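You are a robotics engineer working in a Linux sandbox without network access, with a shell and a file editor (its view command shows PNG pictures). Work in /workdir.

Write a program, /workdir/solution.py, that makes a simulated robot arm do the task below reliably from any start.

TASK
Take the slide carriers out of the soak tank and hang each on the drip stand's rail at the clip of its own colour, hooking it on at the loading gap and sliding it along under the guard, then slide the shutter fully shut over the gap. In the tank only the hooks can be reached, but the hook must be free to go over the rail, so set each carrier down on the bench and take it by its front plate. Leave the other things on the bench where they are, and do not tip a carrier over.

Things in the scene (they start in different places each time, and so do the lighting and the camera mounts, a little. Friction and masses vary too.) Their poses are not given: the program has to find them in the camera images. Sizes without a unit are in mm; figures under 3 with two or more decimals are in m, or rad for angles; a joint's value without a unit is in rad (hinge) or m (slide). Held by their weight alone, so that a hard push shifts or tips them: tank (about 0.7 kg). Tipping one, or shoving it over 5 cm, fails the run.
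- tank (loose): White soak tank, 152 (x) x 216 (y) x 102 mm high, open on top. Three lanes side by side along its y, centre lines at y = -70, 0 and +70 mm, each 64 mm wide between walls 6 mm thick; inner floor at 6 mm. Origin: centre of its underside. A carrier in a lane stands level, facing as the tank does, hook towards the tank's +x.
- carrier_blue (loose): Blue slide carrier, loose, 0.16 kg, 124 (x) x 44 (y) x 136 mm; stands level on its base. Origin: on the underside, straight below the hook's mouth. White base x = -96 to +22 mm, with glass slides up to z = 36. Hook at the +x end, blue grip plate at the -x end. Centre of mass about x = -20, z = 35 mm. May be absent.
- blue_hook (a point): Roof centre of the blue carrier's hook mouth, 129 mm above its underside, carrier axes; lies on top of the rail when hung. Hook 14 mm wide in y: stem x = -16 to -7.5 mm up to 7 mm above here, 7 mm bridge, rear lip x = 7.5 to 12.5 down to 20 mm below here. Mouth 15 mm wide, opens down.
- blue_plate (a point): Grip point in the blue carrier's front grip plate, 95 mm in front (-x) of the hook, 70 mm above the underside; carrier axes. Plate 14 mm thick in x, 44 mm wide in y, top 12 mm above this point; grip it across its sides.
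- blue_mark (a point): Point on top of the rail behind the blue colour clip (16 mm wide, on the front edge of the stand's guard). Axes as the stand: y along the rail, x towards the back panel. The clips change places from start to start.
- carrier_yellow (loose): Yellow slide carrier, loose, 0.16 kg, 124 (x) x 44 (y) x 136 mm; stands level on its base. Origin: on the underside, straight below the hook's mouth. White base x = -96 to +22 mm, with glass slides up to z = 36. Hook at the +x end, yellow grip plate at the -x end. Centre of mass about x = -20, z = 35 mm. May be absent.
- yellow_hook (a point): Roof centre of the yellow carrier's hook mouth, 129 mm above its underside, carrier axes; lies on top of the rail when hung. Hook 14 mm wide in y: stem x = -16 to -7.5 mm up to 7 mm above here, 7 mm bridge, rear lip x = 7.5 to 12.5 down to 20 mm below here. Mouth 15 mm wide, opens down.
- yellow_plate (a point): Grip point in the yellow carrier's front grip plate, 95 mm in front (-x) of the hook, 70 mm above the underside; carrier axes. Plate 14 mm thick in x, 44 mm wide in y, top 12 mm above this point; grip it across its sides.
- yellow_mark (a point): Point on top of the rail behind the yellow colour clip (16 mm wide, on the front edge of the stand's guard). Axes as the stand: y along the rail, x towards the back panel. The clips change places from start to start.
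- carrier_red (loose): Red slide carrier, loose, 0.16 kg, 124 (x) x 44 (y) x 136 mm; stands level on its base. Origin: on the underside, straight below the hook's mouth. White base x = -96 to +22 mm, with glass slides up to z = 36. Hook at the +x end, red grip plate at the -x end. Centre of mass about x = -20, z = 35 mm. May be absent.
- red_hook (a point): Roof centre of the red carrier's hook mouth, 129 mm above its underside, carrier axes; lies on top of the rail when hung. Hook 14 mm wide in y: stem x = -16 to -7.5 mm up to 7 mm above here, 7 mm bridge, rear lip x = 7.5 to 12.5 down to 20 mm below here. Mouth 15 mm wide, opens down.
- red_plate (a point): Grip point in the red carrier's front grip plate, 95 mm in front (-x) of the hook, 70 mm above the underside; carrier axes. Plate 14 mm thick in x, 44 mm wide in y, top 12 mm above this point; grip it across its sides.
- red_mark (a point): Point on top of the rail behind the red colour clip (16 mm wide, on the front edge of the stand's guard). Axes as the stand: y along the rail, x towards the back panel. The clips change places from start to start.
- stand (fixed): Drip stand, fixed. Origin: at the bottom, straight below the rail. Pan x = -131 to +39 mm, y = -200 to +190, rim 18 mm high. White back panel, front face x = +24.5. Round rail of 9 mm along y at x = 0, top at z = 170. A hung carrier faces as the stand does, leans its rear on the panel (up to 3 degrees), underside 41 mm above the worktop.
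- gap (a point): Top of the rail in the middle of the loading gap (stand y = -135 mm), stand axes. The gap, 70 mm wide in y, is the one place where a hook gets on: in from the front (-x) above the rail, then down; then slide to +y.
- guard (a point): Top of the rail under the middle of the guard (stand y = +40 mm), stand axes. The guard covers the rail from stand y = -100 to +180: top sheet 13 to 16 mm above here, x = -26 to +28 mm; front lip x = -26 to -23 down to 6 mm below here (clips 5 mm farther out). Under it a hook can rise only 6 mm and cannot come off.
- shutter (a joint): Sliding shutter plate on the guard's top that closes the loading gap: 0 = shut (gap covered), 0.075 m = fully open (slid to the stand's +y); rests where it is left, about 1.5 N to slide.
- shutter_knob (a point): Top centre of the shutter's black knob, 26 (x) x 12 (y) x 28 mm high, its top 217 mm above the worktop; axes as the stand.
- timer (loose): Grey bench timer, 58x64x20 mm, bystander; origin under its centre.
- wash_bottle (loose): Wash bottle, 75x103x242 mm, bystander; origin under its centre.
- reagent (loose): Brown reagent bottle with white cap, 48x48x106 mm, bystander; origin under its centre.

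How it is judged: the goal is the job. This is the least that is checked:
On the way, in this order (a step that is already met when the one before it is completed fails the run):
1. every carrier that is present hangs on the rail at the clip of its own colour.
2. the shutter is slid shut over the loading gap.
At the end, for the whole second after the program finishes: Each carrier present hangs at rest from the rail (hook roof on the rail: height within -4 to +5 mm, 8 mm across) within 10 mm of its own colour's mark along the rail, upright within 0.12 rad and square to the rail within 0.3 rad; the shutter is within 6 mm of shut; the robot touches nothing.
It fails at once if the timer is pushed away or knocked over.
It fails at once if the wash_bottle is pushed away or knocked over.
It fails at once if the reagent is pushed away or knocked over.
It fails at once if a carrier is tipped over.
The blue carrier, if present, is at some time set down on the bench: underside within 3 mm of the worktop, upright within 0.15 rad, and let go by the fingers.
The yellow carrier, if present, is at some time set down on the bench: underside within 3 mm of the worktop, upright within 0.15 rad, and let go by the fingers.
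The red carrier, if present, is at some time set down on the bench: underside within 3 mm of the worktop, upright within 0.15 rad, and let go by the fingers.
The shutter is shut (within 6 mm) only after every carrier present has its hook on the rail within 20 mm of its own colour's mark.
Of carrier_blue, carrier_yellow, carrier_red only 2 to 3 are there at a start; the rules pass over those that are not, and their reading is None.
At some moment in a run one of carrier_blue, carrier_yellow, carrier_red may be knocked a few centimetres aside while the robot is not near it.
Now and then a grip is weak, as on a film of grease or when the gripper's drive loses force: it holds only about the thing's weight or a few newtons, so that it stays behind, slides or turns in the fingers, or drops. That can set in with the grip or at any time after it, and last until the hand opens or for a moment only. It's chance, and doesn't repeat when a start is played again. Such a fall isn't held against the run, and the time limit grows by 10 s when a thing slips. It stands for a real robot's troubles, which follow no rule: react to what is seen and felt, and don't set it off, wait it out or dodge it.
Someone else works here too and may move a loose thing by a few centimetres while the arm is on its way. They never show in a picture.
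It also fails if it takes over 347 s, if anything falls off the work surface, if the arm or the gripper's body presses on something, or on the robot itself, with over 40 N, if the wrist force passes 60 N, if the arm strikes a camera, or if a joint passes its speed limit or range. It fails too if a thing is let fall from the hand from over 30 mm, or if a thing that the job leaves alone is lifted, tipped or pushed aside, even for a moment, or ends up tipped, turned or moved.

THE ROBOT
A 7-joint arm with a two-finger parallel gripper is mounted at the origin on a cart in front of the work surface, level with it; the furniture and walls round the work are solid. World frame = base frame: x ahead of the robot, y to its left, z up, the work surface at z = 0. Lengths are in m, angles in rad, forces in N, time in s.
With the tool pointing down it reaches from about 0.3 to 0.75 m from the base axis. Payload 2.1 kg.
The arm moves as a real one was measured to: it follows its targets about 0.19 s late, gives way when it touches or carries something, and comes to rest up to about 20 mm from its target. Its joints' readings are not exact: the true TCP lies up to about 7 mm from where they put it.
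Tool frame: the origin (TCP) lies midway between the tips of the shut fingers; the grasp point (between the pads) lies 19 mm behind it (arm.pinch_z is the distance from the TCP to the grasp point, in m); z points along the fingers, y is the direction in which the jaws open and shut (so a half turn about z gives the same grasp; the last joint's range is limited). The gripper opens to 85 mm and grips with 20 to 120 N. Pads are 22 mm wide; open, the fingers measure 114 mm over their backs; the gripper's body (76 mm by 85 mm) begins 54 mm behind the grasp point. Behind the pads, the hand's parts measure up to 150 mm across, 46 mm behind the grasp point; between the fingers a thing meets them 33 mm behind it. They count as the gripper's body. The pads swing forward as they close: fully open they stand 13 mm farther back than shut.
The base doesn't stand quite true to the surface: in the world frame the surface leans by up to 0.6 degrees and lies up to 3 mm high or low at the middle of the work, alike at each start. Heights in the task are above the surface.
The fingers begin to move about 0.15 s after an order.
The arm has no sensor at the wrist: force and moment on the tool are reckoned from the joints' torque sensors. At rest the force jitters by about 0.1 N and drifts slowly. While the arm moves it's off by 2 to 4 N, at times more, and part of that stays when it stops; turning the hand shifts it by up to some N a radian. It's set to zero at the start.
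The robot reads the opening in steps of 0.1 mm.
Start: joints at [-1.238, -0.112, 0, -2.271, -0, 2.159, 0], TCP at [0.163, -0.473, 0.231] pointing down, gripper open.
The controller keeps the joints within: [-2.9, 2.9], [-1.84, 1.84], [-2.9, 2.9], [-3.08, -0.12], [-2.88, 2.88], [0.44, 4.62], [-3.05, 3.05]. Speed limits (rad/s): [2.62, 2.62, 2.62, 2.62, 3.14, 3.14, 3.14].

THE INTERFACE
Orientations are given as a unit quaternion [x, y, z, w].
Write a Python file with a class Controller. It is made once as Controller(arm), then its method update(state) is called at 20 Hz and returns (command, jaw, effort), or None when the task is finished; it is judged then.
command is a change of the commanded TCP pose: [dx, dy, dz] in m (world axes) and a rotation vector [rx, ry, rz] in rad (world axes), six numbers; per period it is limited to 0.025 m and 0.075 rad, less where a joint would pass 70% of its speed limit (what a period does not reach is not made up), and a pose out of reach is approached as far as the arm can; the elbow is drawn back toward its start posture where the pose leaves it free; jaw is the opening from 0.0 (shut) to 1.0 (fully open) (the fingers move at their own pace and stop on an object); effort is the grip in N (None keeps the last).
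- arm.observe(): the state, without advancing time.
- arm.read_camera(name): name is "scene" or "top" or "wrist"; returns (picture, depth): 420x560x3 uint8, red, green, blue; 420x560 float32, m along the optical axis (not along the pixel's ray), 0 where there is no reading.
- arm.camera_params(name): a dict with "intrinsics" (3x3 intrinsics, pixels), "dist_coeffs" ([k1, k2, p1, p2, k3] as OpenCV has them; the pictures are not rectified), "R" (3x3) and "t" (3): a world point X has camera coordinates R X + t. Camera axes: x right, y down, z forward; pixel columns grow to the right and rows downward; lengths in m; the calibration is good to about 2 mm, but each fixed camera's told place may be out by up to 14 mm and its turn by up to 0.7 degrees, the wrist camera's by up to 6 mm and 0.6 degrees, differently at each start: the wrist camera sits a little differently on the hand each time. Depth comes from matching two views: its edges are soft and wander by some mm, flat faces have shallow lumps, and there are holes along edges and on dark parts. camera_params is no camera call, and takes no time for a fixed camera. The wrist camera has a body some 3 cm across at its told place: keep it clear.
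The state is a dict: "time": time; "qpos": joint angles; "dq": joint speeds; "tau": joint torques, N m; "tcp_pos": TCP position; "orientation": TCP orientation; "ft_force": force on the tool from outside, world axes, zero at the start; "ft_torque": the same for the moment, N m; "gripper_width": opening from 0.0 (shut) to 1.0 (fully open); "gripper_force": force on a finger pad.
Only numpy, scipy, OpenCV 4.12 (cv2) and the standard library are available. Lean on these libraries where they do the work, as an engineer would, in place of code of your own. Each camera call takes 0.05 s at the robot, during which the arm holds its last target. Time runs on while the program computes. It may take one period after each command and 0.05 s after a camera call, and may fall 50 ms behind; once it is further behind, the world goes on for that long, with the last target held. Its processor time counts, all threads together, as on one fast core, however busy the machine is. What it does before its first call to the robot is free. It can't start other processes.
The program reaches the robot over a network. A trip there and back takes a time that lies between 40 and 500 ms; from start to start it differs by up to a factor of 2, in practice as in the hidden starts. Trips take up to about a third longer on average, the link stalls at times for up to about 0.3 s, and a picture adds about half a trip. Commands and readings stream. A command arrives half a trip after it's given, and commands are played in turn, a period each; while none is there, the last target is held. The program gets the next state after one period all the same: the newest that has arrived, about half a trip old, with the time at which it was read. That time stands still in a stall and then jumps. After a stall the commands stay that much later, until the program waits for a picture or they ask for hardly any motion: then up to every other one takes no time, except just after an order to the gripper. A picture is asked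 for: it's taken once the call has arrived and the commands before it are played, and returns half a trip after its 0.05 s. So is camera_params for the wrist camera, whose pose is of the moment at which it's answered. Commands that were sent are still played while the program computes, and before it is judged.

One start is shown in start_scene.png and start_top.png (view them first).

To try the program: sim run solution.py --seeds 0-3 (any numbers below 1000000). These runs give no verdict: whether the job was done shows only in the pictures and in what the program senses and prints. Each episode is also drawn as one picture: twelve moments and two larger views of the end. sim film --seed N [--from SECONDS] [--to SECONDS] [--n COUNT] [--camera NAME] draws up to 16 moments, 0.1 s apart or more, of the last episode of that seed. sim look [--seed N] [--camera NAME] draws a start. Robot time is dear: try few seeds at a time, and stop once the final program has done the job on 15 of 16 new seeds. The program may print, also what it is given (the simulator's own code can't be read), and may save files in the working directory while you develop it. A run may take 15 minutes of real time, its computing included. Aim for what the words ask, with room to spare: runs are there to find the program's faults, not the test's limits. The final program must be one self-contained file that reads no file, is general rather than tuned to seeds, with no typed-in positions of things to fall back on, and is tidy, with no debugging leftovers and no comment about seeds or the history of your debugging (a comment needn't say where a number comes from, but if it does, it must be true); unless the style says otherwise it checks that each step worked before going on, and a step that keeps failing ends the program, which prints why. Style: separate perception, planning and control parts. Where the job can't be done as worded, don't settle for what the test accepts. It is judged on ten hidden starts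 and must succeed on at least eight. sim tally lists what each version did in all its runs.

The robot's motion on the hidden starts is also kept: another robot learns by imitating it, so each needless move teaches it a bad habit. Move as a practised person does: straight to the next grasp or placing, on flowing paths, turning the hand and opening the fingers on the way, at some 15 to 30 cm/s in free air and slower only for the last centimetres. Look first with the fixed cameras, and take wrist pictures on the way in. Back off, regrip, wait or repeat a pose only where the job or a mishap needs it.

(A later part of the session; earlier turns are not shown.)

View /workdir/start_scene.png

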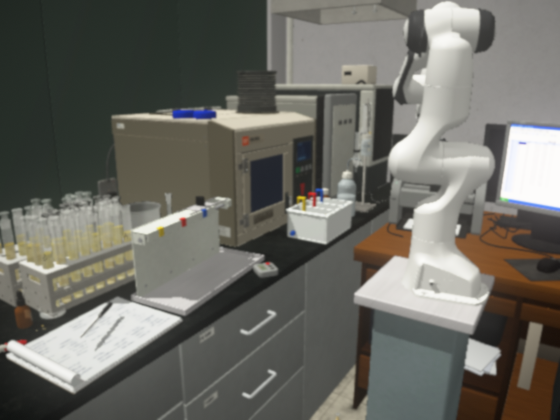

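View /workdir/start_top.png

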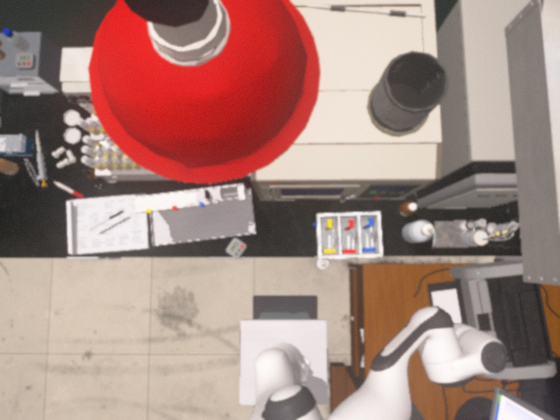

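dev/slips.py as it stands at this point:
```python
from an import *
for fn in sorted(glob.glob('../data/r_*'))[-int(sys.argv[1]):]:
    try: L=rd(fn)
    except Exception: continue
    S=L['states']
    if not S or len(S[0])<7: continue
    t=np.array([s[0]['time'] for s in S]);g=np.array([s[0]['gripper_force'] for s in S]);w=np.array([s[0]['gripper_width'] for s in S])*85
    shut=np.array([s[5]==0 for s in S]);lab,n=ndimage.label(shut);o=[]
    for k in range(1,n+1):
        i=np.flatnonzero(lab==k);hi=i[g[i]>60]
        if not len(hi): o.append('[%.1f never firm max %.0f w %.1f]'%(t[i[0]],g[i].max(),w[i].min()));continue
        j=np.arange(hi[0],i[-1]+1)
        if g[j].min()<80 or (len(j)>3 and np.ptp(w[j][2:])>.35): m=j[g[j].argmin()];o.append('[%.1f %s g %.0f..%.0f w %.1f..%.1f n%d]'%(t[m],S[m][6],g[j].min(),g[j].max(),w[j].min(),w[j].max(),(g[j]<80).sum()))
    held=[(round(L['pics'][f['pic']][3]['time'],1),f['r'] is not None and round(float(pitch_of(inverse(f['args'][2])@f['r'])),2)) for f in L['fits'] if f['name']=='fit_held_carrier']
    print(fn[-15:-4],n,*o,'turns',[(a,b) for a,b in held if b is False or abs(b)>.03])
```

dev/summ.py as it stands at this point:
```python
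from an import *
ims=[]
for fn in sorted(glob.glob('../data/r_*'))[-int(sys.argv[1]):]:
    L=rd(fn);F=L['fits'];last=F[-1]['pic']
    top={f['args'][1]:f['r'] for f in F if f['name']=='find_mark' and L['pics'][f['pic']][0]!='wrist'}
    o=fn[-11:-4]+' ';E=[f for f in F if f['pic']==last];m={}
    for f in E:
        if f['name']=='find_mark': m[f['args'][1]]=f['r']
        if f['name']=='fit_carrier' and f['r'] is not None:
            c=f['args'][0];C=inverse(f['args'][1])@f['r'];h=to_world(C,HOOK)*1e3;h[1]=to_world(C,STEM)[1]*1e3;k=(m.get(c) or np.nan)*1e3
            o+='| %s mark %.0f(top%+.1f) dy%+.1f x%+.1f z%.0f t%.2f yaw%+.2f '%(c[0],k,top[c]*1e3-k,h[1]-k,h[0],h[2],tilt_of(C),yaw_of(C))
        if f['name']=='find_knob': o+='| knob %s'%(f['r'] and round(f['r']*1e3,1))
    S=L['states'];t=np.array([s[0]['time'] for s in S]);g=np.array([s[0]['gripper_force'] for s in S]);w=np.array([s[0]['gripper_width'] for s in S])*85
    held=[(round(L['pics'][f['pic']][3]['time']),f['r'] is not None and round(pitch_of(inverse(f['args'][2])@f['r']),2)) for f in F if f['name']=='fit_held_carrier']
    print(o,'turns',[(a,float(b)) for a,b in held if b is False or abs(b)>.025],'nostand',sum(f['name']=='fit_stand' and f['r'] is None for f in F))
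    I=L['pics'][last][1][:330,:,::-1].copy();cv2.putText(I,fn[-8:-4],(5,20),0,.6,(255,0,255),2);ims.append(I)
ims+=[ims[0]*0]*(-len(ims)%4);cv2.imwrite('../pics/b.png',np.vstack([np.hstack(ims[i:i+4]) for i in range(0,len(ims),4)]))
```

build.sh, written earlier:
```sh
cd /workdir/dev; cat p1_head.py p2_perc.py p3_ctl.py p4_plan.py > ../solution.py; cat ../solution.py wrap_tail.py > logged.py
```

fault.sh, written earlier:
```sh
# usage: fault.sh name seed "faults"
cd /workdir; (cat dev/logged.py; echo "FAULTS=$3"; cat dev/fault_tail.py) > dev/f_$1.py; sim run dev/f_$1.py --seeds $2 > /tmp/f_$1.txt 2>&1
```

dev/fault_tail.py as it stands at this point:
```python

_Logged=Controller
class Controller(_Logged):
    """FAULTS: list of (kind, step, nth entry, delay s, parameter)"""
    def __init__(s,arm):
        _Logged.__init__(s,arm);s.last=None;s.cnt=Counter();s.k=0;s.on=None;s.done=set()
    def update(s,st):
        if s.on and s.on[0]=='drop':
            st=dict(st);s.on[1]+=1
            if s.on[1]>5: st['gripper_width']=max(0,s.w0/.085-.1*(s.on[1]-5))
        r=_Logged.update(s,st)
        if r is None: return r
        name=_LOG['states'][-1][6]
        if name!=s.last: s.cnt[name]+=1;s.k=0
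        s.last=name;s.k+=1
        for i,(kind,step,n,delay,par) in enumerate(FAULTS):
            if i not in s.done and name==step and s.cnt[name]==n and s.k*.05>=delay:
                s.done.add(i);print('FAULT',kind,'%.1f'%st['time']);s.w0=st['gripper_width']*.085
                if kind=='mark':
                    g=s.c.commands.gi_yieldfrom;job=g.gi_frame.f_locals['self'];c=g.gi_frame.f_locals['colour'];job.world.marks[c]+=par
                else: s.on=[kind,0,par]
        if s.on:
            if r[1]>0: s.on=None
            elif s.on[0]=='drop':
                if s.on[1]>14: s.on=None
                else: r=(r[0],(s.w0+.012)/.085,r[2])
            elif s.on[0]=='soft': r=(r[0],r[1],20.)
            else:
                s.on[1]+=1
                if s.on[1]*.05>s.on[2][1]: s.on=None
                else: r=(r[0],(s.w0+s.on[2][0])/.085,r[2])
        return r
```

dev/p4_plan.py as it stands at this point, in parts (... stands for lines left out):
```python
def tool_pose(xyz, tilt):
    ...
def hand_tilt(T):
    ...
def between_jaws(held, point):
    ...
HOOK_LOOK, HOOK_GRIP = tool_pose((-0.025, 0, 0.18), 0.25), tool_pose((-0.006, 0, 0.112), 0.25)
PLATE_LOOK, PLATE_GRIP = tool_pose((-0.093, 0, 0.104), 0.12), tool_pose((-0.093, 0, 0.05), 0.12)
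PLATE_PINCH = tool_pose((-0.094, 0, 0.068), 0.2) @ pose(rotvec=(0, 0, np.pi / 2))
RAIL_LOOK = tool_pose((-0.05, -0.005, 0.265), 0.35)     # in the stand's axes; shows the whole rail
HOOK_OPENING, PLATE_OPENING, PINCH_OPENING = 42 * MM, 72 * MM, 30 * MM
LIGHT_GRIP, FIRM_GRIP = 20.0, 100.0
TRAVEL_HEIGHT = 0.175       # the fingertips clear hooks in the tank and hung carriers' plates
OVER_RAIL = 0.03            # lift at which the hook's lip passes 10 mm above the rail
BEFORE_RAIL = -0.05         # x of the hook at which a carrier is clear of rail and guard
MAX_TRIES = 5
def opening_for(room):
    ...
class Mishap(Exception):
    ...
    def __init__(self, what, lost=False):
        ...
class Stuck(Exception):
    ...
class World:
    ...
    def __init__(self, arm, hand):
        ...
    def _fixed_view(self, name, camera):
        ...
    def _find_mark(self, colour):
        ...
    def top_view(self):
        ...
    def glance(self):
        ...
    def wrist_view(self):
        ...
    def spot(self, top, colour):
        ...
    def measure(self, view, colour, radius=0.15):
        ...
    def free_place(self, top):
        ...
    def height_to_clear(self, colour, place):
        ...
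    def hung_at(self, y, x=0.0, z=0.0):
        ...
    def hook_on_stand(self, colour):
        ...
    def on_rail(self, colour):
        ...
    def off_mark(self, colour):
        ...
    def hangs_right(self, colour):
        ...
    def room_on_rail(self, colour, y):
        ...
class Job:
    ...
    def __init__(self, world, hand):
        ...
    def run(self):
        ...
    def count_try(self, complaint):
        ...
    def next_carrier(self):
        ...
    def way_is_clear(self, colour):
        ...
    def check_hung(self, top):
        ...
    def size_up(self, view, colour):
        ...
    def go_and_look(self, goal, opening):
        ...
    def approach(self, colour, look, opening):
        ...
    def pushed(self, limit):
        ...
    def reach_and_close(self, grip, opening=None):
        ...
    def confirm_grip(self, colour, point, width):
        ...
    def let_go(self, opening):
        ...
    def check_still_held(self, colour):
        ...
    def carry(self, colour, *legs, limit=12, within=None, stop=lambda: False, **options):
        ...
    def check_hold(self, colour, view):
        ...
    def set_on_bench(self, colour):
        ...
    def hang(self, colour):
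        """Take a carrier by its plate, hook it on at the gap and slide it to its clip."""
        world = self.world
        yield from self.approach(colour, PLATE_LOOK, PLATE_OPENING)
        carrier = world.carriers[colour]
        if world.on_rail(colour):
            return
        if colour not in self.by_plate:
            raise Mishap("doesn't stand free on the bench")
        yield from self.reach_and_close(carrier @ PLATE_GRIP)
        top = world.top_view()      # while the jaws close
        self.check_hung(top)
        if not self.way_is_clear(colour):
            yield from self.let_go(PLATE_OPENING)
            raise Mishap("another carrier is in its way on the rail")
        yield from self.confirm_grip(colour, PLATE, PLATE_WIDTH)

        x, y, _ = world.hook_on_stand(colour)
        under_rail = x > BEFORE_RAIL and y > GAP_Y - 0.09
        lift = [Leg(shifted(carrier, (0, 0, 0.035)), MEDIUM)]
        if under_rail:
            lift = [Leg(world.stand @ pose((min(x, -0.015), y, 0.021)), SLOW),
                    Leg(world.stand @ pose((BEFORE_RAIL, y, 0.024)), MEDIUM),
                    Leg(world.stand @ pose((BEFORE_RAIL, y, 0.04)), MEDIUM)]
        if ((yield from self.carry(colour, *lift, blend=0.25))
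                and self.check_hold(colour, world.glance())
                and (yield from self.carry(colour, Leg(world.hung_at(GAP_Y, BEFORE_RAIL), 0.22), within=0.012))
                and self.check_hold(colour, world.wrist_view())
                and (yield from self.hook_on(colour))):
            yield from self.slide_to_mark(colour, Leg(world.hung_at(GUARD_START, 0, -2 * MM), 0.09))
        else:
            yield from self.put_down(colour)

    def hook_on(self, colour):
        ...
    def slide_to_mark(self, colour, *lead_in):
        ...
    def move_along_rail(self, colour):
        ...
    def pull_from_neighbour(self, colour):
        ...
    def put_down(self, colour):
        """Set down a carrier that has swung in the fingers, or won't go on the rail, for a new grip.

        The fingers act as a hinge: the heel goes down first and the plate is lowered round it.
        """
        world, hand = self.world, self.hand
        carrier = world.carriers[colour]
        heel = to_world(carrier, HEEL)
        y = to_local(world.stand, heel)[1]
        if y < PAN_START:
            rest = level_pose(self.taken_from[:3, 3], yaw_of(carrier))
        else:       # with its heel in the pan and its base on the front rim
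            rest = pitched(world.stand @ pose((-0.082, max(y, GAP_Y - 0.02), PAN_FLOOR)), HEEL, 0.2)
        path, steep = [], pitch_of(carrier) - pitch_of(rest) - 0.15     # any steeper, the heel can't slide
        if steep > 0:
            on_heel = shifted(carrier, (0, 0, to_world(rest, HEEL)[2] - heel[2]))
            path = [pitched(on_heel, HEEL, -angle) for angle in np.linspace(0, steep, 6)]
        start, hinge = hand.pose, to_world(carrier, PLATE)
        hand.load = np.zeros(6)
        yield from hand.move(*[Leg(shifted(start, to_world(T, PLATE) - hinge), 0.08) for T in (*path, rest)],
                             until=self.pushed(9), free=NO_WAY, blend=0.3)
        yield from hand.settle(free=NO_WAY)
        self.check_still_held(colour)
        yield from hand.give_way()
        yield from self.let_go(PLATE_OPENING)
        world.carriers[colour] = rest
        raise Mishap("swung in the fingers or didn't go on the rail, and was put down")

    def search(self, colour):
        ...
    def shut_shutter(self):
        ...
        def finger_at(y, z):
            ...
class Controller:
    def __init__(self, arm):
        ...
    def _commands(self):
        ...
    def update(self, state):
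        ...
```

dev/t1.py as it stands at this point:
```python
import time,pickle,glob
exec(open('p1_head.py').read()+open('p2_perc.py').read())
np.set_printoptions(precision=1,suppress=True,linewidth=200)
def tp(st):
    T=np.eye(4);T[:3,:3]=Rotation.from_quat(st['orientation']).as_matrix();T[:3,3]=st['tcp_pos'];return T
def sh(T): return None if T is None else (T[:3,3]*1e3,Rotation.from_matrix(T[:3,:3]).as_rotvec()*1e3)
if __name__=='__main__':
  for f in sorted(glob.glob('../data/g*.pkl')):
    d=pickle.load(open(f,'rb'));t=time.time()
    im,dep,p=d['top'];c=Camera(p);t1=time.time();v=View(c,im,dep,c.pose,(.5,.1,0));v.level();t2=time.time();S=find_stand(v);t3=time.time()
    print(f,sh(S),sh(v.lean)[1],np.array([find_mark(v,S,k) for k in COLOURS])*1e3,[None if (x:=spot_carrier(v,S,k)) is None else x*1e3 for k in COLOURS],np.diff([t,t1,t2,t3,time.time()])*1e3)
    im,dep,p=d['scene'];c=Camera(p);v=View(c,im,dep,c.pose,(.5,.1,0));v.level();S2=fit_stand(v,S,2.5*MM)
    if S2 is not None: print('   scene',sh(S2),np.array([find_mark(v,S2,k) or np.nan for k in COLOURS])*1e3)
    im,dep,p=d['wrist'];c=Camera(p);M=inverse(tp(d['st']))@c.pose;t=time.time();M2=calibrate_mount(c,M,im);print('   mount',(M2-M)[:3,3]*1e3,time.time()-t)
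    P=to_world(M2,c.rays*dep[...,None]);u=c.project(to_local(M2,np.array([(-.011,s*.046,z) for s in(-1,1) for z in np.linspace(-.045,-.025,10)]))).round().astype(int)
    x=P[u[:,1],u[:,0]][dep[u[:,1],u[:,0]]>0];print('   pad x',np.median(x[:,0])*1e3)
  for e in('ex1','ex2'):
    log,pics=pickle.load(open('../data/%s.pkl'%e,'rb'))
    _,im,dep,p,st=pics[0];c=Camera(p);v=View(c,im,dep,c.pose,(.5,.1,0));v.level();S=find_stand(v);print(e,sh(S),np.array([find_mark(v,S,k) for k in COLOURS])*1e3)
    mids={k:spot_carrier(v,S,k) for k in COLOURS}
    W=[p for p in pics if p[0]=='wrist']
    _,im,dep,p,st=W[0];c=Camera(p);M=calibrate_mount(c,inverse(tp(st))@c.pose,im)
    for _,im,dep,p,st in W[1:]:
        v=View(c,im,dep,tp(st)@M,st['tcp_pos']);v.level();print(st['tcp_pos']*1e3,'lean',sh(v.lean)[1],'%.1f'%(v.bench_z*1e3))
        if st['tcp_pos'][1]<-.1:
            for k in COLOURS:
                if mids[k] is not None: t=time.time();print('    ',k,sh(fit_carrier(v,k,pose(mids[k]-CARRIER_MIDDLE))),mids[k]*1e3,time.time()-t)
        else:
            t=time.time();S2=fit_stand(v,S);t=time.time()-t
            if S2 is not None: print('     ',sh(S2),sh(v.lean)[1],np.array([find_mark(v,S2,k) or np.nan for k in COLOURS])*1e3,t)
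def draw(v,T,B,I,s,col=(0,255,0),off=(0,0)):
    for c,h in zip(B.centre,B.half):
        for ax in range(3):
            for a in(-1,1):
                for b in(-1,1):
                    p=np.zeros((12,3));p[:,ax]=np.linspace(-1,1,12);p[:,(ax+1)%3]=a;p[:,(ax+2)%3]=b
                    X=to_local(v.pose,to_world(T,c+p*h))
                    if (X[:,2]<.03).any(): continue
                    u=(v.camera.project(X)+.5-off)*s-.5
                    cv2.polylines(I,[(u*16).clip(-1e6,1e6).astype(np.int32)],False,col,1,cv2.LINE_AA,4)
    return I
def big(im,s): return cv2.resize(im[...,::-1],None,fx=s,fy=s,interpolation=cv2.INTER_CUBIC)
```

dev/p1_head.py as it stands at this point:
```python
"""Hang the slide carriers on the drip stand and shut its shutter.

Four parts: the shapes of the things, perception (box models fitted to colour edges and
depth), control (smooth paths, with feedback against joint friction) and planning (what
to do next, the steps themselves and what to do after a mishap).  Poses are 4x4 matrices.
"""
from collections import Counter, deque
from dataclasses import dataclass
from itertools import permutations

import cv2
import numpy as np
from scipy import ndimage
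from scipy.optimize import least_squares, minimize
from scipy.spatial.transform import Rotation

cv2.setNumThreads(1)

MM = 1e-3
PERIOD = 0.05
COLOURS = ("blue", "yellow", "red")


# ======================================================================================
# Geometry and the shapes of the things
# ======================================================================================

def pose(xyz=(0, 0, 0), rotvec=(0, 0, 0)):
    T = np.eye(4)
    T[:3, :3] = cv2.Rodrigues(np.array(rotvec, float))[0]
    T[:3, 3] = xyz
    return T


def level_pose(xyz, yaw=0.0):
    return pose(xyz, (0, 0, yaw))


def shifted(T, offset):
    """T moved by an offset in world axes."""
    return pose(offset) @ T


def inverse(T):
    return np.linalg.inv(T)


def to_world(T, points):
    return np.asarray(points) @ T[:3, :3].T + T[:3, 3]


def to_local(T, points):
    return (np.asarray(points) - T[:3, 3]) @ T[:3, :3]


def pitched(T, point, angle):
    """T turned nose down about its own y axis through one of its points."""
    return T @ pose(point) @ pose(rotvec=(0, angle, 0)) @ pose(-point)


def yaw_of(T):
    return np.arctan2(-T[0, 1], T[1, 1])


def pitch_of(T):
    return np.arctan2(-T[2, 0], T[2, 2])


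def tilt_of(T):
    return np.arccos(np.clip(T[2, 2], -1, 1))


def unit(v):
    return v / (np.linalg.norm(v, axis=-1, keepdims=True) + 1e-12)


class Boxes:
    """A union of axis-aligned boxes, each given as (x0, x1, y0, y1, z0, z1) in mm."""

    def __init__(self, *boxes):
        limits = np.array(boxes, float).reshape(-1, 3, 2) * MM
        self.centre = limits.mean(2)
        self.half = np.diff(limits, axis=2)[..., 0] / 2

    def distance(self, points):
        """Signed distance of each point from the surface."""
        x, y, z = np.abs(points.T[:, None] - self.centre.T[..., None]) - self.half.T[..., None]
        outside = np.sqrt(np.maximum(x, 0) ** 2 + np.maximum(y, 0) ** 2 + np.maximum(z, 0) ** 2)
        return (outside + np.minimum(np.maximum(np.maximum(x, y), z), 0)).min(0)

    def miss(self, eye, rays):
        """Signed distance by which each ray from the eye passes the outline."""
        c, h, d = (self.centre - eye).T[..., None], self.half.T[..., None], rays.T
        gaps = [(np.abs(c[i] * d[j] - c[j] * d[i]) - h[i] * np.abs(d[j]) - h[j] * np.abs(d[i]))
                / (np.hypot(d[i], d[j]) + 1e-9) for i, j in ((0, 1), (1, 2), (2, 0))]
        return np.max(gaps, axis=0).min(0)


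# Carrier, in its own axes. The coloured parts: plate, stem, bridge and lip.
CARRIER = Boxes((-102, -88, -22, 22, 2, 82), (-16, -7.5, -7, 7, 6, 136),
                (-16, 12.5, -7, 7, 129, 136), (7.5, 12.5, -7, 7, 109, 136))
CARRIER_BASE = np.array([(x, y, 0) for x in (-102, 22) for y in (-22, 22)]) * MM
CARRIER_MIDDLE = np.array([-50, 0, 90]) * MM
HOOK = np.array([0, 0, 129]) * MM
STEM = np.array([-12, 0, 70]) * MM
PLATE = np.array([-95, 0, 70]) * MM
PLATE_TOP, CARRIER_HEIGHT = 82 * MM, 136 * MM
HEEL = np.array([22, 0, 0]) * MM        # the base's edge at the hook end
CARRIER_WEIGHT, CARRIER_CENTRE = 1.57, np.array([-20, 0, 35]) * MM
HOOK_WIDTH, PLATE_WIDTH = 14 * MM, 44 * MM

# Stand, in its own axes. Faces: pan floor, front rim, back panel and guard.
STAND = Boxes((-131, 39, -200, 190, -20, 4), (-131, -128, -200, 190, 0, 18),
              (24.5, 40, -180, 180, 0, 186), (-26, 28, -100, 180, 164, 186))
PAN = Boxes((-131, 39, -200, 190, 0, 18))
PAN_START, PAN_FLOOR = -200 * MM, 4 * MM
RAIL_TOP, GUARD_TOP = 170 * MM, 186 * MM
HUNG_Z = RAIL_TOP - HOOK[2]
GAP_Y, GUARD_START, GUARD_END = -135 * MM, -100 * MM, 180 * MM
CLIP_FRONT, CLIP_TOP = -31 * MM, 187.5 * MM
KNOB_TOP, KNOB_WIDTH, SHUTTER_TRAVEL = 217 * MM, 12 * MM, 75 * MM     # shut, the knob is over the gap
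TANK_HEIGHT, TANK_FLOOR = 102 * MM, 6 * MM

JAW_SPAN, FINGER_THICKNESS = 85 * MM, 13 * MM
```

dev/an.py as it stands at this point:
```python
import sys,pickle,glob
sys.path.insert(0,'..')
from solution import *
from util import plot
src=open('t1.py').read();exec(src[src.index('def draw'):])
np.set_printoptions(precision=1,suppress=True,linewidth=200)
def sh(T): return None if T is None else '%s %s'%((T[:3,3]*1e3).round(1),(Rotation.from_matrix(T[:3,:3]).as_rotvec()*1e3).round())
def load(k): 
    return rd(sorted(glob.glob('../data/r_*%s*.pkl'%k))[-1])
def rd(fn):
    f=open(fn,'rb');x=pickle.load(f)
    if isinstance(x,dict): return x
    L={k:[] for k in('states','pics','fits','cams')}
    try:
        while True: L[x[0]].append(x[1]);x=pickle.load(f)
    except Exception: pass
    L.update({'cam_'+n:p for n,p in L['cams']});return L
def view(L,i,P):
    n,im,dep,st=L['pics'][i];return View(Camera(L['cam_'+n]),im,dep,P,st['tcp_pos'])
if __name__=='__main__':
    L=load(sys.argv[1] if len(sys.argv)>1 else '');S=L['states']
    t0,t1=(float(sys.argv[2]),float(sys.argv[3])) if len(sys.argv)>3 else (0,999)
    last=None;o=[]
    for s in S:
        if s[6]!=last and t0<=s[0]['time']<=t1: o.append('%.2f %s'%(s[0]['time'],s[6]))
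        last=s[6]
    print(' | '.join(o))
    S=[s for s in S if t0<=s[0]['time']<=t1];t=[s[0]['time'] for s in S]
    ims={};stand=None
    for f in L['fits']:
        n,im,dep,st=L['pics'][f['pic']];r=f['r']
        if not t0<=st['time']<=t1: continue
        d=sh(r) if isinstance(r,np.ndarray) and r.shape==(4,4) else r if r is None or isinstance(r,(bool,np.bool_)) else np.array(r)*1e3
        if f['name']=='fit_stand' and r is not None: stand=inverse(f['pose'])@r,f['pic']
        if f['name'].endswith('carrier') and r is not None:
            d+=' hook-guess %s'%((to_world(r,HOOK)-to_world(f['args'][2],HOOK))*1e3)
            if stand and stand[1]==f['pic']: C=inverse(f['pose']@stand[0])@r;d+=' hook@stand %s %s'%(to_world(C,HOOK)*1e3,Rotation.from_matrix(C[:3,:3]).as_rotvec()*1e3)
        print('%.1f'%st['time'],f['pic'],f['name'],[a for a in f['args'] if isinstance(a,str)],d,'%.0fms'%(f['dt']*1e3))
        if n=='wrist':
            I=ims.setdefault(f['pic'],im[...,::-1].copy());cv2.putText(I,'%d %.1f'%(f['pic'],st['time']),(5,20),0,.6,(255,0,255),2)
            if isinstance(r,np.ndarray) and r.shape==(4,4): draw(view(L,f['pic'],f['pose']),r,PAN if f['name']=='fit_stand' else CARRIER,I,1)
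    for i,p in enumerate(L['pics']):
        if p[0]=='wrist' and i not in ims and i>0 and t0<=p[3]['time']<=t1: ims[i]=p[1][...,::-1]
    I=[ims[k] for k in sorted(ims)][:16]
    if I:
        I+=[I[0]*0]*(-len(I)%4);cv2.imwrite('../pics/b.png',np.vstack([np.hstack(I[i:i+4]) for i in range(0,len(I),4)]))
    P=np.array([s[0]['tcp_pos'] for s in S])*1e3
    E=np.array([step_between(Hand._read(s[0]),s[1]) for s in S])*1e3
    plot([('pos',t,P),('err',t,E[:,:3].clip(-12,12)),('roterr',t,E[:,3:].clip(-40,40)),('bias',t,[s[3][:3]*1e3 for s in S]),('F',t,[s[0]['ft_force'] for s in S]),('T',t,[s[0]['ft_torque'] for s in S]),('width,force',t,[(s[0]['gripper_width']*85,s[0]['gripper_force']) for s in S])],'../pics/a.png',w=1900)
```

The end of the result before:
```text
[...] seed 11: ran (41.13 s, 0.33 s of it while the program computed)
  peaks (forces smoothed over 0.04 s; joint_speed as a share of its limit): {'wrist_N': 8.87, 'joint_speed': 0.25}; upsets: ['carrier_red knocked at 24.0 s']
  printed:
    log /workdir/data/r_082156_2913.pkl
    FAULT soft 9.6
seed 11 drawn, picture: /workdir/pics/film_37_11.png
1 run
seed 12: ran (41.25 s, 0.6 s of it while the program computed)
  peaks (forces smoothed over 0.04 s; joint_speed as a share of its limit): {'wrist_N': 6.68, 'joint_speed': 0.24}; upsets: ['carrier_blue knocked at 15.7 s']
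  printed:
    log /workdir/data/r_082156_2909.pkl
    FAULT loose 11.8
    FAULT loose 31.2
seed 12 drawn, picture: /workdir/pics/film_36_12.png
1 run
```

```bash
cd /workdir/dev; python3 slips.py 2; python3 summ.py 2;  python3 an.py 2909 9 18
```

```text
082156_2909 4 [15.8 hang/slide_to_mark/carry/move g 29..101 w 42.6..43.5 n80] [32.0 hang/hook_on/carry/move g 61..101 w 42.6..43.2 n48] turns []
082156_2913 4 [9.6 never firm max 22 w 43.6] turns []
56_2909 | b mark -53(top-2.0) dy+0.6 x-1.4 z170 t0.05 yaw+0.01 | y mark 44(top-1.8) dy-2.2 x+0.0 z171 t0.03 yaw+0.00 | knob -134.4 turns [] nostand 0
56_2913 | b mark 50(top-2.3) dy-2.4 x-0.2 z170 t0.04 yaw+0.02 | r mark 138(top-1.5) dy-1.7 x-0.5 z169 t0.03 yaw-0.02 | knob -134.8 turns [] nostand 0
9.88 hang/reach_and_close/order_jaws | 9.92 hang/confirm_grip/wait_for | 10.34 hang/confirm_grip/order_jaws | 10.39 hang/carry/move | 12.02 hang/carry/settle | 12.33 hang/hook_on/carry/move | 14.07 hang/hook_on/settle | 14.37 hang/slide_to_mark/carry/move | 16.39 hang/slide_to_mark/carry/settle | 16.69 hang/slide_to_mark/let_go/order_jaws | 17.02 hang/slide_to_mark/let_go/hold | 17.12 set_on_bench/approach/go_and_look/move
9.0 4 fit_stand [] [556.2 318.    0.5] [  0.  -0. 349.] 23ms
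9.0 4 fit_carrier ['yellow'] [554.1  33.7  -0.2] [-25.  -2.  98.] hook-guess [-0.6 -1.6 -0.4] hook@stand [ -97.6 -258.2  128.3] [ -24.6    1.2 -195.7] 24ms
9.0 4 plate_is_free [] True 4ms
11.1 6 fit_held_carrier ['yellow'] [554.3  36.5  28.8] [-11.  -4. 104.] hook-guess [0.1 0.7 0.5] 28ms
12.6 7 fit_stand [] [568.8 321.3   1. ] [  0.  -0. 292.] 16ms
12.6 7 fit_held_carrier ['yellow'] [562.3 170.4  40.1] [  3.  12. 297.] hook-guess [ 0.   0.8 -0.2] hook@stand [ -48.2 -143.5  168.1] [ 4.7 11.1  2.8] 28ms
14.6 8 fit_stand [] [567.8 322.1   1.5] [  0.  -0. 294.] 15ms
14.6 8 fit_held_carrier ['yellow'] [608.8 194.5  41.8] [ 14.  -5. 290.] hook-guess [-0.5  0.2  0.8] hook@stand [   1.5 -135.8  169.2] [13.  -7.3 -4.1] 27ms
16.9 9 fit_stand [] [565.7 321.3   2.4] [  0.  -0. 292.] 12ms
16.9 9 fit_held_carrier ['yellow'] [555.2 363.5  41.8] [-18.   8. 303.] hook-guess [-0.4  2.3 -0.7] hook@stand [  3.5  45.4 168.4] [-16.1  10.9   8.6] 20ms
```

```bash
cd /workdir/dev; python3 - <<'E'
s=open('fault_tail.py').read()
a=s.index("                s.on[1]+=1\n                if s.on[1]*.05>s.on[2][1]");b=s.index("        return r\n",a)
s=s[:a]+'''                s.on[1]+=1;want,dur=s.on[2]
                if s.on[1]==1: s.tw=.04366-want/80e3
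                if s.on[1]>7: s.tw+=np.clip(st['gripper_force']-want,-8,8)*.12/70e3
                if s.on[1]*.05>dur: s.on=None
                elif st['gripper_force']<.1 and s.on[1]>12: r=(r[0],0,20.)
                else: r=(r[0],s.tw/.085,r[2])
'''+s[b:]
open('fault_tail.py','w').write(s)
E
sh fault.sh a 11 "[('loose','hang/carry/move',1,0,(3,99)),('loose','hang/hook_on/carry/move',2,0.15,(3,99))]" &
sh fault.sh b 12 "[('loose','hang/carry/move',1,1.15,(3,99)),('loose','hang/hook_on/carry/move',2,0.55,(3,99))]" &
wait; cat /tmp/f_[ab].txt;  python3 slips.py 2; python3 summ.py 2
```

```text
seed 11: ran (55.86 s, 0.88 s of it while the program computed)
  peaks (forces smoothed over 0.04 s; joint_speed as a share of its limit): {'wrist_N': 11.57, 'joint_speed': 0.28}; upsets: ['carrier_red knocked at 25.0 s']
  printed:
    log /workdir/data/r_082306_3009.pkl
    FAULT loose 10.2
    14.0 s, red: swung in the fingers or didn't go on the rail, and was put down
    FAULT loose 37.2
    39.9 s, blue: swung in the fingers or didn't go on the rail, and was put down
seed 11 drawn, picture: /workdir/pics/film_39_11.png
1 run
seed 12: ran (62.64 s, 0.86 s of it while the program computed)
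  peaks (forces smoothed over 0.04 s; joint_speed as a share of its limit): {'wrist_N': 7.95, 'joint_speed': 0.37}; upsets: ['carrier_blue knocked at 15.7 s']
  printed:
    log /workdir/data/r_082306_3005.pkl
    5.6 s, yellow: slipped out of the fingers
    FAULT loose 15.2
    19.1 s, yellow: swung in the fingers or didn't go on the rail, and was put down
    FAULT loose 24.3
    29.5 s, yellow: swung in the fingers or didn't go on the rail, and was put down
seed 12 drawn, picture: /workdir/pics/film_38_12.png
1 run
082306_3005 7 [5.5 set_on_bench/carry/move g 4..98 w 12.3..13.8 n10] [17.9 hang/put_down/move g 3..102 w 42.4..43.7 n60] [26.5 hang/hook_on/carry/settle g 2..101 w 42.4..43.7 n84] turns [(16.0, 0.18), (17.4, 0.37), (25.5, 0.14), (26.8, 0.9)]
082306_3009 6 [11.4 hang/carry/move g 4..102 w 42.4..44.3 n62] [39.1 hang/put_down/settle g 3..102 w 42.4..43.7 n39] turns [(38.4, 0.35)]
06_3005 | b mark -53(top-2.0) dy+1.1 x-0.8 z171 t0.02 yaw+0.04 | y mark 44(top-1.7) dy-3.0 x+0.4 z170 t0.02 yaw+0.00 | knob -134.1 turns [(16, 0.18), (17, 0.37), (25, 0.14), (27, 0.9)] nostand 0
06_3009 | b mark 50(top-2.2) dy-3.2 x-0.3 z170 t0.04 yaw+0.00 | r mark 137(top-1.4) dy-4.0 x-1.8 z170 t0.04 yaw-0.02 | knob -134.6 turns [(38, 0.35)] nostand 0
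```

```bash
cd /workdir/dev; python3 an.py 3009 9 16; python3 an.py 3009 36 45; python3 an.py 3005 14 34; cd ..; sim film --seed 12 --from 15 --to 32 --n 16 --camera wrist; sim tally | tail -4
```

```text
9.67 hang/reach_and_close/order_jaws | 9.72 hang/confirm_grip/wait_for | 10.15 hang/confirm_grip/order_jaws | 10.21 hang/carry/move | 11.63 hang/carry/give_way/move | 11.88 hang/carry/give_way/hold | 12.18 hang/put_down/move | 12.88 hang/put_down/settle | 13.43 hang/put_down/give_way/move | 13.53 hang/put_down/give_way/hold | 13.82 hang/put_down/let_go/order_jaws | 13.88 hang/put_down/let_go/hold | 13.98 hang/approach/go_and_look/move | 14.57 hang/approach/go_and_look/settle | 14.98 hang/reach_and_close/move
10.9 6 fit_held_carrier ['red'] [555.8  22.9  31.2] [-11.   1.  93.] hook-guess [0.1 1.4 0.2] 20ms
15.2 7 fit_stand [] [564.2 293.3   2.6] [  0.  -0. 257.] 16ms
15.2 7 fit_carrier ['red'] [539.4  94.6  19.7] [-0.  6. 38.] hook-guess [ -9.6 -35.1  11.5] hook@stand [ -73.9 -186.4  146.1] [   0.5    6.2 -224.1] 24ms
15.2 7 plate_is_free [] True 0ms
36.52 hang/carry/settle | 36.83 hang/hook_on/carry/move | 37.50 hang/hook_on/carry/give_way/move | 37.66 hang/hook_on/carry/give_way/hold | 37.95 hang/hook_on/settle | 38.21 hang/put_down/move | 39.08 hang/put_down/settle | 39.34 hang/put_down/give_way/move | 39.43 hang/put_down/give_way/hold | 39.74 hang/put_down/let_go/order_jaws | 39.79 hang/put_down/let_go/hold | 39.89 hang/approach/go_and_look/move | 40.48 hang/approach/go_and_look/settle | 40.98 hang/reach_and_close/move | 42.32 hang/reach_and_close/order_jaws | 42.37 hang/confirm_grip/wait_for | 42.84 hang/confirm_grip/order_jaws | 42.90 hang/carry/move | 44.17 hang/carry/settle | 44.48 hang/hook_on/carry/move
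37.1 19 fit_stand [] [564.1 294.9   3. ] [  0.  -0. 260.] 12ms
37.1 19 fit_held_carrier ['blue'] [549.3 156.   41.6] [  2.  10. 258.] hook-guess [ 0.4  0.3 -0.5] hook@stand [ -48.8 -131.   167.7] [ 2.8  9.8 -4.3] 24ms
38.4 20 fit_stand [] [563.4 295.3   3. ] [  0.  -0. 263.] 15ms
38.4 20 fit_held_carrier ['blue'] [523.2 147.8  15.4] [-47. 355. 266.] hook-guess [ 13.8   4.5 -37.7] hook@stand [ -32.2 -131.7  133.3] [ -0.6 356.9   6.2] 30ms
41.3 21 fit_stand [] [564.2 294.1   2.9] [  0.  -0. 260.] 16ms
41.3 21 fit_carrier ['blue'] [520.9 146.1  11.5] [ -8. 171. 266.] hook-guess [-1.7 -2.1  0.9] hook@stand [ -58.  -133.9  135.8] [ 14.3 169.8   4.1] 24ms
41.3 21 plate_is_free [] True 4ms
42.6 22 spot_hung_plate ['red'] 132.5898200503867 0ms
43.6 23 fit_held_carrier ['blue'] [521.9 145.2  40.2] [ -5. 171. 259.] hook-guess [ 0.5 -1.4 -0.5] 22ms
44.7 24 fit_stand [] [563.3 295.6   3.1] [  0.  -0. 264.] 16ms
44.7 24 fit_held_carrier ['blue'] [549.  149.6  41.3] [ -1.   5. 257.] hook-guess [ 0.4 -1.1 -0.1] hook@stand [ -51.2 -137.   167.2] [-0.1  5.  -4.8] 24ms
15.45 hang/carry/settle | 15.75 hang/hook_on/carry/move | 16.52 hang/hook_on/carry/give_way/move | 16.68 hang/hook_on/carry/give_way/hold | 16.97 hang/hook_on/settle | 17.23 hang/put_down/move | 18.30 hang/put_down/settle | 18.60 hang/put_down/give_way/move | 18.70 hang/put_down/give_way/hold | 19.01 hang/put_down/let_go/order_jaws | 19.06 hang/put_down/let_go/hold | 19.15 hang/approach/go_and_look/move | 19.75 hang/approach/go_and_look/settle | 20.14 hang/reach_and_close/move | 21.43 hang/reach_and_close/order_jaws | 21.48 hang/confirm_grip/wait_for | 21.95 hang/confirm_grip/order_jaws | 22.00 hang/carry/move | 23.28 hang/carry/settle | 23.57 hang/hook_on/carry/move | 24.61 hang/hook_on/carry/give_way/move | 24.76 hang/hook_on/carry/give_way/hold | 25.05 hang/hook_on/settle | 25.27 hang/hook_on/carry/move | 26.29 hang/hook_on/carry/settle | 26.58 hang/put_down/move | 28.61 hang/put_down/settle | 28.93 hang/put_down/give_way/move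 | 29.02 hang/put_down/give_way/hold | 29.32 hang/put_down/let_go/order_jaws | 29.38 hang/put_down/let_go/hold | 29.47 hang/approach/go_and_look/move | 30.06 hang/approach/go_and_look/settle | 30.47 hang/reach_and_close/move | 31.77 hang/reach_and_close/order_jaws | 31.82 hang/confirm_grip/wait_for | 32.26 hang/confirm_grip/order_jaws | 32.31 hang/carry/move | 33.71 hang/carry/settle
14.5 8 fit_held_carrier ['yellow'] [553.6  35.5  27. ] [-19.   3. 115.] hook-guess [0.2 1.9 0.1] 32ms
16.0 9 fit_stand [] [568.9 321.5   1.1] [  0.  -0. 292.] 16ms
16.0 9 fit_held_carrier ['yellow'] [550.9 163.7  24.3] [-40. 179. 276.] hook-guess [  9.2   2.2 -18.5] hook@stand [ -39.4 -144.6  150.1] [-13.1 181.9 -16.9] 24ms
17.4 10 fit_stand [] [568.5 322.    1.3] [  0.  -0. 294.] 12ms
17.4 10 fit_held_carrier ['yellow'] [527.3 160.3  15.8] [-74. 485. 273.] hook-guess [ 10.2   2.2 -41.1] hook@stand [ -25.7 -143.   128.4] [ -1.8 489.  -15.3] 24ms
20.4 11 fit_stand [] [569.1 320.3   1.1] [  0.  -0. 293.] 16ms
20.4 11 fit_carrier ['yellow'] [530.1 158.2  10. ] [-40. 179. 268.] hook-guess [-4.  -3.7  0.8] hook@stand [ -60.7 -142.5  135.7] [-13.3 182.1 -25.5] 20ms
20.4 11 plate_is_free [] True 4ms
22.7 13 fit_held_carrier ['yellow'] [531.4 158.1  37.4] [-50. 168. 271.] hook-guess [-1.3  1.6 -0.2] 24ms
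23.8 14 fit_stand [] [568.6 321.4   1. ] [  0.  -0. 294.] 12ms
23.8 14 fit_held_carrier ['yellow'] [557.8 177.4  38.7] [ -1.  15. 295.] hook-guess [ 0.5  1.1 -0.6] hook@stand [ -50.2 -134.8  166.7] [ 1.6 14.8  0.7] 20ms
25.5 15 fit_stand [] [568.  320.6   1.4] [  0.  -0. 292.] 12ms
25.5 15 fit_held_carrier ['yellow'] [577.8 181.1  62. ] [-50. 131. 297.] hook-guess [  6.5   4.3 -14.1] hook@stand [ -13.2 -132.7  188.3] [-29.8 136.7   3.2] 24ms
26.8 16 fit_held_carrier ['yellow'] [484.  153.8  23.1] [-135.  883.  260.] hook-guess [  10.4    1.5 -101.1] 31ms
30.8 17 fit_stand [] [568.  320.8   1. ] [  0.  -0. 296.] 16ms
30.8 17 fit_carrier ['yellow'] [530.9 165.1   9.5] [-39. 172. 268.] hook-guess [-1.1 -2.5  0.3] hook@stand [ -58.4 -136.5  135.5] [-13.8 175.5 -25.6] 24ms
30.8 17 plate_is_free [] True 4ms
33.1 19 fit_held_carrier ['yellow'] [531.4 164.4  39. ] [-49. 169. 268.] hook-guess [-0.1  1.1 -1.1] 24ms
picture: /workdir/pics/part_8_12.png
version 15, dev/f_a.py: 1 runs, on seeds 11; peak wrist force 9 N, highest fall 0 mm, largest shift of a thing to be left alone 0 mm
version 16, dev/f_a.py: 1 runs, on seeds 11; peak wrist force 12 N, highest fall 0 mm, largest shift of a thing to be left alone 0 mm
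version 17, dev/f_b.py: 1 runs, on seeds 12; peak wrist force 8 N, highest fall 0 mm, largest shift of a thing to be left alone 6 mm
The program as it stands hasn't run.
```

```bash
cd /workdir/dev; python3 - <<'E'
s=open('p4_plan.py').read()
s=s.replace('''        if ((yield from self.carry(colour, *lift, blend=0.25))
                and self.check_hold(colour, world.glance())
                and (yield from self.carry(colour, Leg(world.hung_at(GAP_Y, BEFORE_RAIL), 0.22), within=0.012))
                and self.check_hold(colour, world.wrist_view())
                and (yield from self.hook_on(colour))):
''','''        going = yield from self.carry(colour, *lift, blend=0.25)
        going &= self.check_hold(colour, world.glance())
        if going:
            going = yield from self.carry(colour, Leg(world.hung_at(GAP_Y, BEFORE_RAIL), 0.22), within=0.012)
            going &= self.check_hold(colour, world.wrist_view())
        if going and (yield from self.hook_on(colour)):
''')
s=s.replace('''        if y < PAN_START:
''','''        if y < GAP_Y - 0.03:
''').replace("pose((-0.082, max(y, GAP_Y - 0.02), PAN_FLOOR))","pose((-0.082, y, PAN_FLOOR))")
open('p4_plan.py','w').write(s)
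s=open('p1_head.py').read()
s=s.replace("PAN_START, PAN_FLOOR = -200 * MM, 4 * MM\nRAIL_TOP, GUARD_TOP = 170 * MM, 186 * MM","PAN_FLOOR, RAIL_TOP, GUARD_TOP = 4 * MM, 170 * MM, 186 * MM")
open('p1_head.py','w').write(s)
E
sh build.sh
cat > t10.py <<'E'
from an import *
import copy
for fn in sorted(glob.glob('../data/r_*'))[-26:]:
    L=rd(fn);F=L['fits']
    if not F or 'bg' not in F[0]: continue
    o=[ (to_world(f['r'],PLATE)-to_world(f['args'][2],PLATE))[:2]*1e3 for f in F if f['name']=='fit_carrier' and f['r'] is not None and f['r'][1,3]<-.1]
    W=[f for f in F if f['name']=='fit_stand' and L['pics'][f['pic']][0]=='wrist']
    if len(W)<2 or W[1]['r'] is None: continue
    ref=W[1]['r'];res=[]
    e0=to_local(ref,to_world(W[0]['args'][0],(0,GAP_Y,0)))-(0,GAP_Y,0)
    for d in [(0,0),(.03,0),(-.03,0),(0,.03),(0,-.03),(.025,.025),(-.025,-.025),(.025,-.025),(-.025,.025)]:
        T=shifted(ref,(*d,0));n=0
        for f in W[:2]:
            v=view(L,f['pic'],f['before']);v.level()
            r=fit_stand(v,T,float(sys.argv[1]))
            if r is not None: T=v.turn((0,0,yaw_of(ref)-yaw_of(r)))@r
        res.append(np.linalg.norm(to_world(T,(0,GAP_Y,0))-to_world(ref,(0,GAP_Y,0)))*1e3)
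    print(fn[-8:-4],*np.round(o),'stand0',(e0[:2]*1e3).round(),np.round(res))
E
python3 t10.py .025; echo;  python3 t10.py .04
```

```text
1662 [-1. 13.] [0. 3.] [ 0. -1.] stand0 [-8.  4.] [ 0.  0.  0. 30. 30.  0.  0. 27. 27.]
1664 [17. -0.] [4. 1.] [-1. -2.] [-20.  39.] [-2.  3.] [ 0. -2.] stand0 [1. 8.] [ 0.  0.  1. 29. 29.  1.  0. 30. 30.]
1660 [-6. -4.] stand0 [-2.  1.] [ 0.  0.  0. 29. 29.  0.  0. 31. 31.]
1661 [ 4. -1.] [49. -1.] [2. 2.] [ 0. -0.] [1. 1.] [ 0. -0.] [-4. 58.] stand0 [-3.  1.] [ 0.  0.  0. 29. 29.  0.  0. 31. 31.]
1799 [17. -0.] [-3.  6.] stand0 [1. 1.] [ 0.  0.  0. 29. 29.  0.  0. 30. 30.]
1798 [-1. 13.] [ 5. -2.] [50.  0.] stand0 [-9.  0.] [ 0.  0.  0. 30. 30.  0.  0. 28. 28.]
1920 [-5. -1.] [47. -1.] stand0 [-2.  0.] [ 0.  0.  0. 29. 29.  0.  0. 31. 31.]
1926 [-1. 10.] [4. 0.] [-5. 12.] stand0 [-9. -0.] [ 0.  0.  0. 30. 30.  0.  0. 28. 28.]
1924 [52. -0.] [-14.   5.] [33.  0.] stand0 [12. -4.] [ 0.  0.  0. 29. 29.  0.  0. 31. 31.]
1925 [17. -2.] [-3.  7.] [-1.  7.] stand0 [-0. -0.] [ 0.  7.  7. 29. 29. 18. 18. 30. 30.]
2052 [1. 1.] [2. 5.] [-0. -0.] stand0 [-7. -2.] [ 0.  0.  0. 30. 30.  0.  0. 29. 29.]
2050 [-1.  7.] [3. 1.] [3. 5.] [2. 4.] stand0 [-9.  1.] [ 0.  0.  0. 30. 30.  0.  0. 28. 28.]
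2053 [36. -9.] [-32.   5.] [10. 11.] stand0 [ 27. -10.] [ 0.  0.  0. 29. 29.  0.  0. 31. 31.]
2280 [ 5. -2.] [ 3. 16.] [-1.  5.] stand0 [-4. -7.] [ 0.  0.  0. 30. 30.  0.  0. 28. 28.]
2282 [-2. -9.] [1. 5.] stand0 [-8. -8.] [ 0.  0.  0. 29. 29.  0.  0. 31. 31.]
2427 [  7. -17.] [2. 6.] stand0 [ -2. -11.] [ 0.  0.  0. 30. 30.  0.  0. 29. 29.]
2428 [  7. -19.] [0. 4.] stand0 [ -1. -10.] [ 0.  0.  0. 29. 29.  0.  0. 31. 31.]
2430 [24. -5.] [ 3. -2.] stand0 [-8. -6.] [ 0.  0.  0. 29. 29.  0.  0. 31. 31.]
2432 [ -7. -18.] [-2.  0.] [-1.  5.] stand0 [-3. -9.] [ 0.  0.  0. 29. 29.  1.  0. 30. 30.]
2668 [  6. -18.] stand0 [-1. -9.] [ 0.  0.  0. 29. 29.  0.  0. 31. 31.]
2672 [  7. -17.] [2. 7.] stand0 [ -3. -11.] [ 0.  0.  0. 30. 30.  0.  0. 29. 29.]
2909 [  6. -18.] [0. 4.] stand0 [ -1. -10.] [ 0.  0.  0. 29. 29.  0.  0. 31. 31.]
2913 [23. -5.] [2. 0.] stand0 [-8. -7.] [ 0.  0.  0. 29. 29.  0.  0. 31. 31.]
3005 [  6. -18.] [ 0. -3.] [-0.  1.] stand0 [ -1. -10.] [ 0.  0.  0. 29. 29.  0.  0. 31. 31.]
3009 [23. -4.] [ 2. -0.] stand0 [-7. -5.] [ 0.  8.  0. 29. 29.  0.  0. 31. 31.]

1662 [-1. 13.] [0. 3.] [ 0. -1.] stand0 [-8.  4.] [0. 0. 0. 0. 0. 0. 0. 0. 0.]
1664 [17. -0.] [4. 1.] [-1. -2.] [-20.  39.] [-2.  3.] [ 0. -2.] stand0 [1. 8.] [0. 0. 1. 0. 1. 0. 0. 0. 0.]
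1660 [-6. -4.] stand0 [-2.  1.] [0. 0. 0. 0. 0. 0. 0. 1. 0.]
1661 [ 4. -1.] [49. -1.] [2. 2.] [ 0. -0.] [1. 1.] [ 0. -0.] [-4. 58.] stand0 [-3.  1.] [0. 0. 0. 0. 0. 0. 0. 0. 0.]
1799 [17. -0.] [-3.  6.] stand0 [1. 1.] [0. 0. 0. 0. 0. 0. 0. 0. 0.]
1798 [-1. 13.] [ 5. -2.] [50.  0.] stand0 [-9.  0.] [0. 0. 0. 0. 0. 0. 0. 0. 0.]
1920 [-5. -1.] [47. -1.] stand0 [-2.  0.] [0. 0. 0. 0. 0. 0. 0. 0. 0.]
1926 [-1. 10.] [4. 0.] [-5. 12.] stand0 [-9. -0.] [0. 0. 0. 0. 0. 0. 0. 0. 0.]
1924 [52. -0.] [-14.   5.] [33.  0.] stand0 [12. -4.] [0. 0. 0. 0. 0. 0. 0. 0. 0.]
1925 [17. -2.] [-3.  7.] [-1.  7.] stand0 [-0. -0.] [ 0.  7.  7. 29. 29. 18. 18. 30. 30.]
2052 [1. 1.] [2. 5.] [-0. -0.] stand0 [-7. -2.] [0. 0. 0. 0. 0. 0. 0. 0. 0.]
2050 [-1.  7.] [3. 1.] [3. 5.] [2. 4.] stand0 [-9.  1.] [0. 0. 0. 0. 0. 0. 0. 0. 0.]
2053 [36. -9.] [-32.   5.] [10. 11.] stand0 [ 27. -10.] [0. 0. 0. 0. 0. 0. 0. 0. 0.]
2280 [ 5. -2.] [ 3. 16.] [-1.  5.] stand0 [-4. -7.] [0. 0. 0. 0. 0. 0. 0. 0. 0.]
2282 [-2. -9.] [1. 5.] stand0 [-8. -8.] [0. 0. 0. 0. 0. 0. 0. 0. 0.]
2427 [  7. -17.] [2. 6.] stand0 [ -2. -11.] [0. 0. 0. 0. 0. 0. 0. 0. 0.]
2428 [  7. -19.] [0. 4.] stand0 [ -1. -10.] [0. 0. 0. 0. 0. 0. 0. 0. 0.]
2430 [24. -5.] [ 3. -2.] stand0 [-8. -6.] [0. 0. 0. 0. 0. 0. 0. 0. 0.]
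2432 [ -7. -18.] [-2.  0.] [-1.  5.] stand0 [-3. -9.] [0. 0. 0. 0. 0. 0. 0. 0. 0.]
2668 [  6. -18.] stand0 [-1. -9.] [0. 0. 0. 0. 0. 0. 0. 0. 0.]
2672 [  7. -17.] [2. 7.] stand0 [ -3. -11.] [0. 0. 0. 0. 0. 0. 0. 0. 0.]
2909 [  6. -18.] [0. 4.] stand0 [ -1. -10.] [0. 0. 0. 0. 0. 0. 0. 0. 0.]
2913 [23. -5.] [2. 0.] stand0 [-8. -7.] [0. 0. 0. 0. 0. 0. 0. 0. 0.]
3005 [  6. -18.] [ 0. -3.] [-0.  1.] stand0 [ -1. -10.] [0. 0. 0. 0. 0. 0. 0. 0. 0.]
3009 [23. -4.] [ 2. -0.] stand0 [-7. -5.] [ 0.  8.  0.  0. 29.  0. 18. 31.  0.]
```

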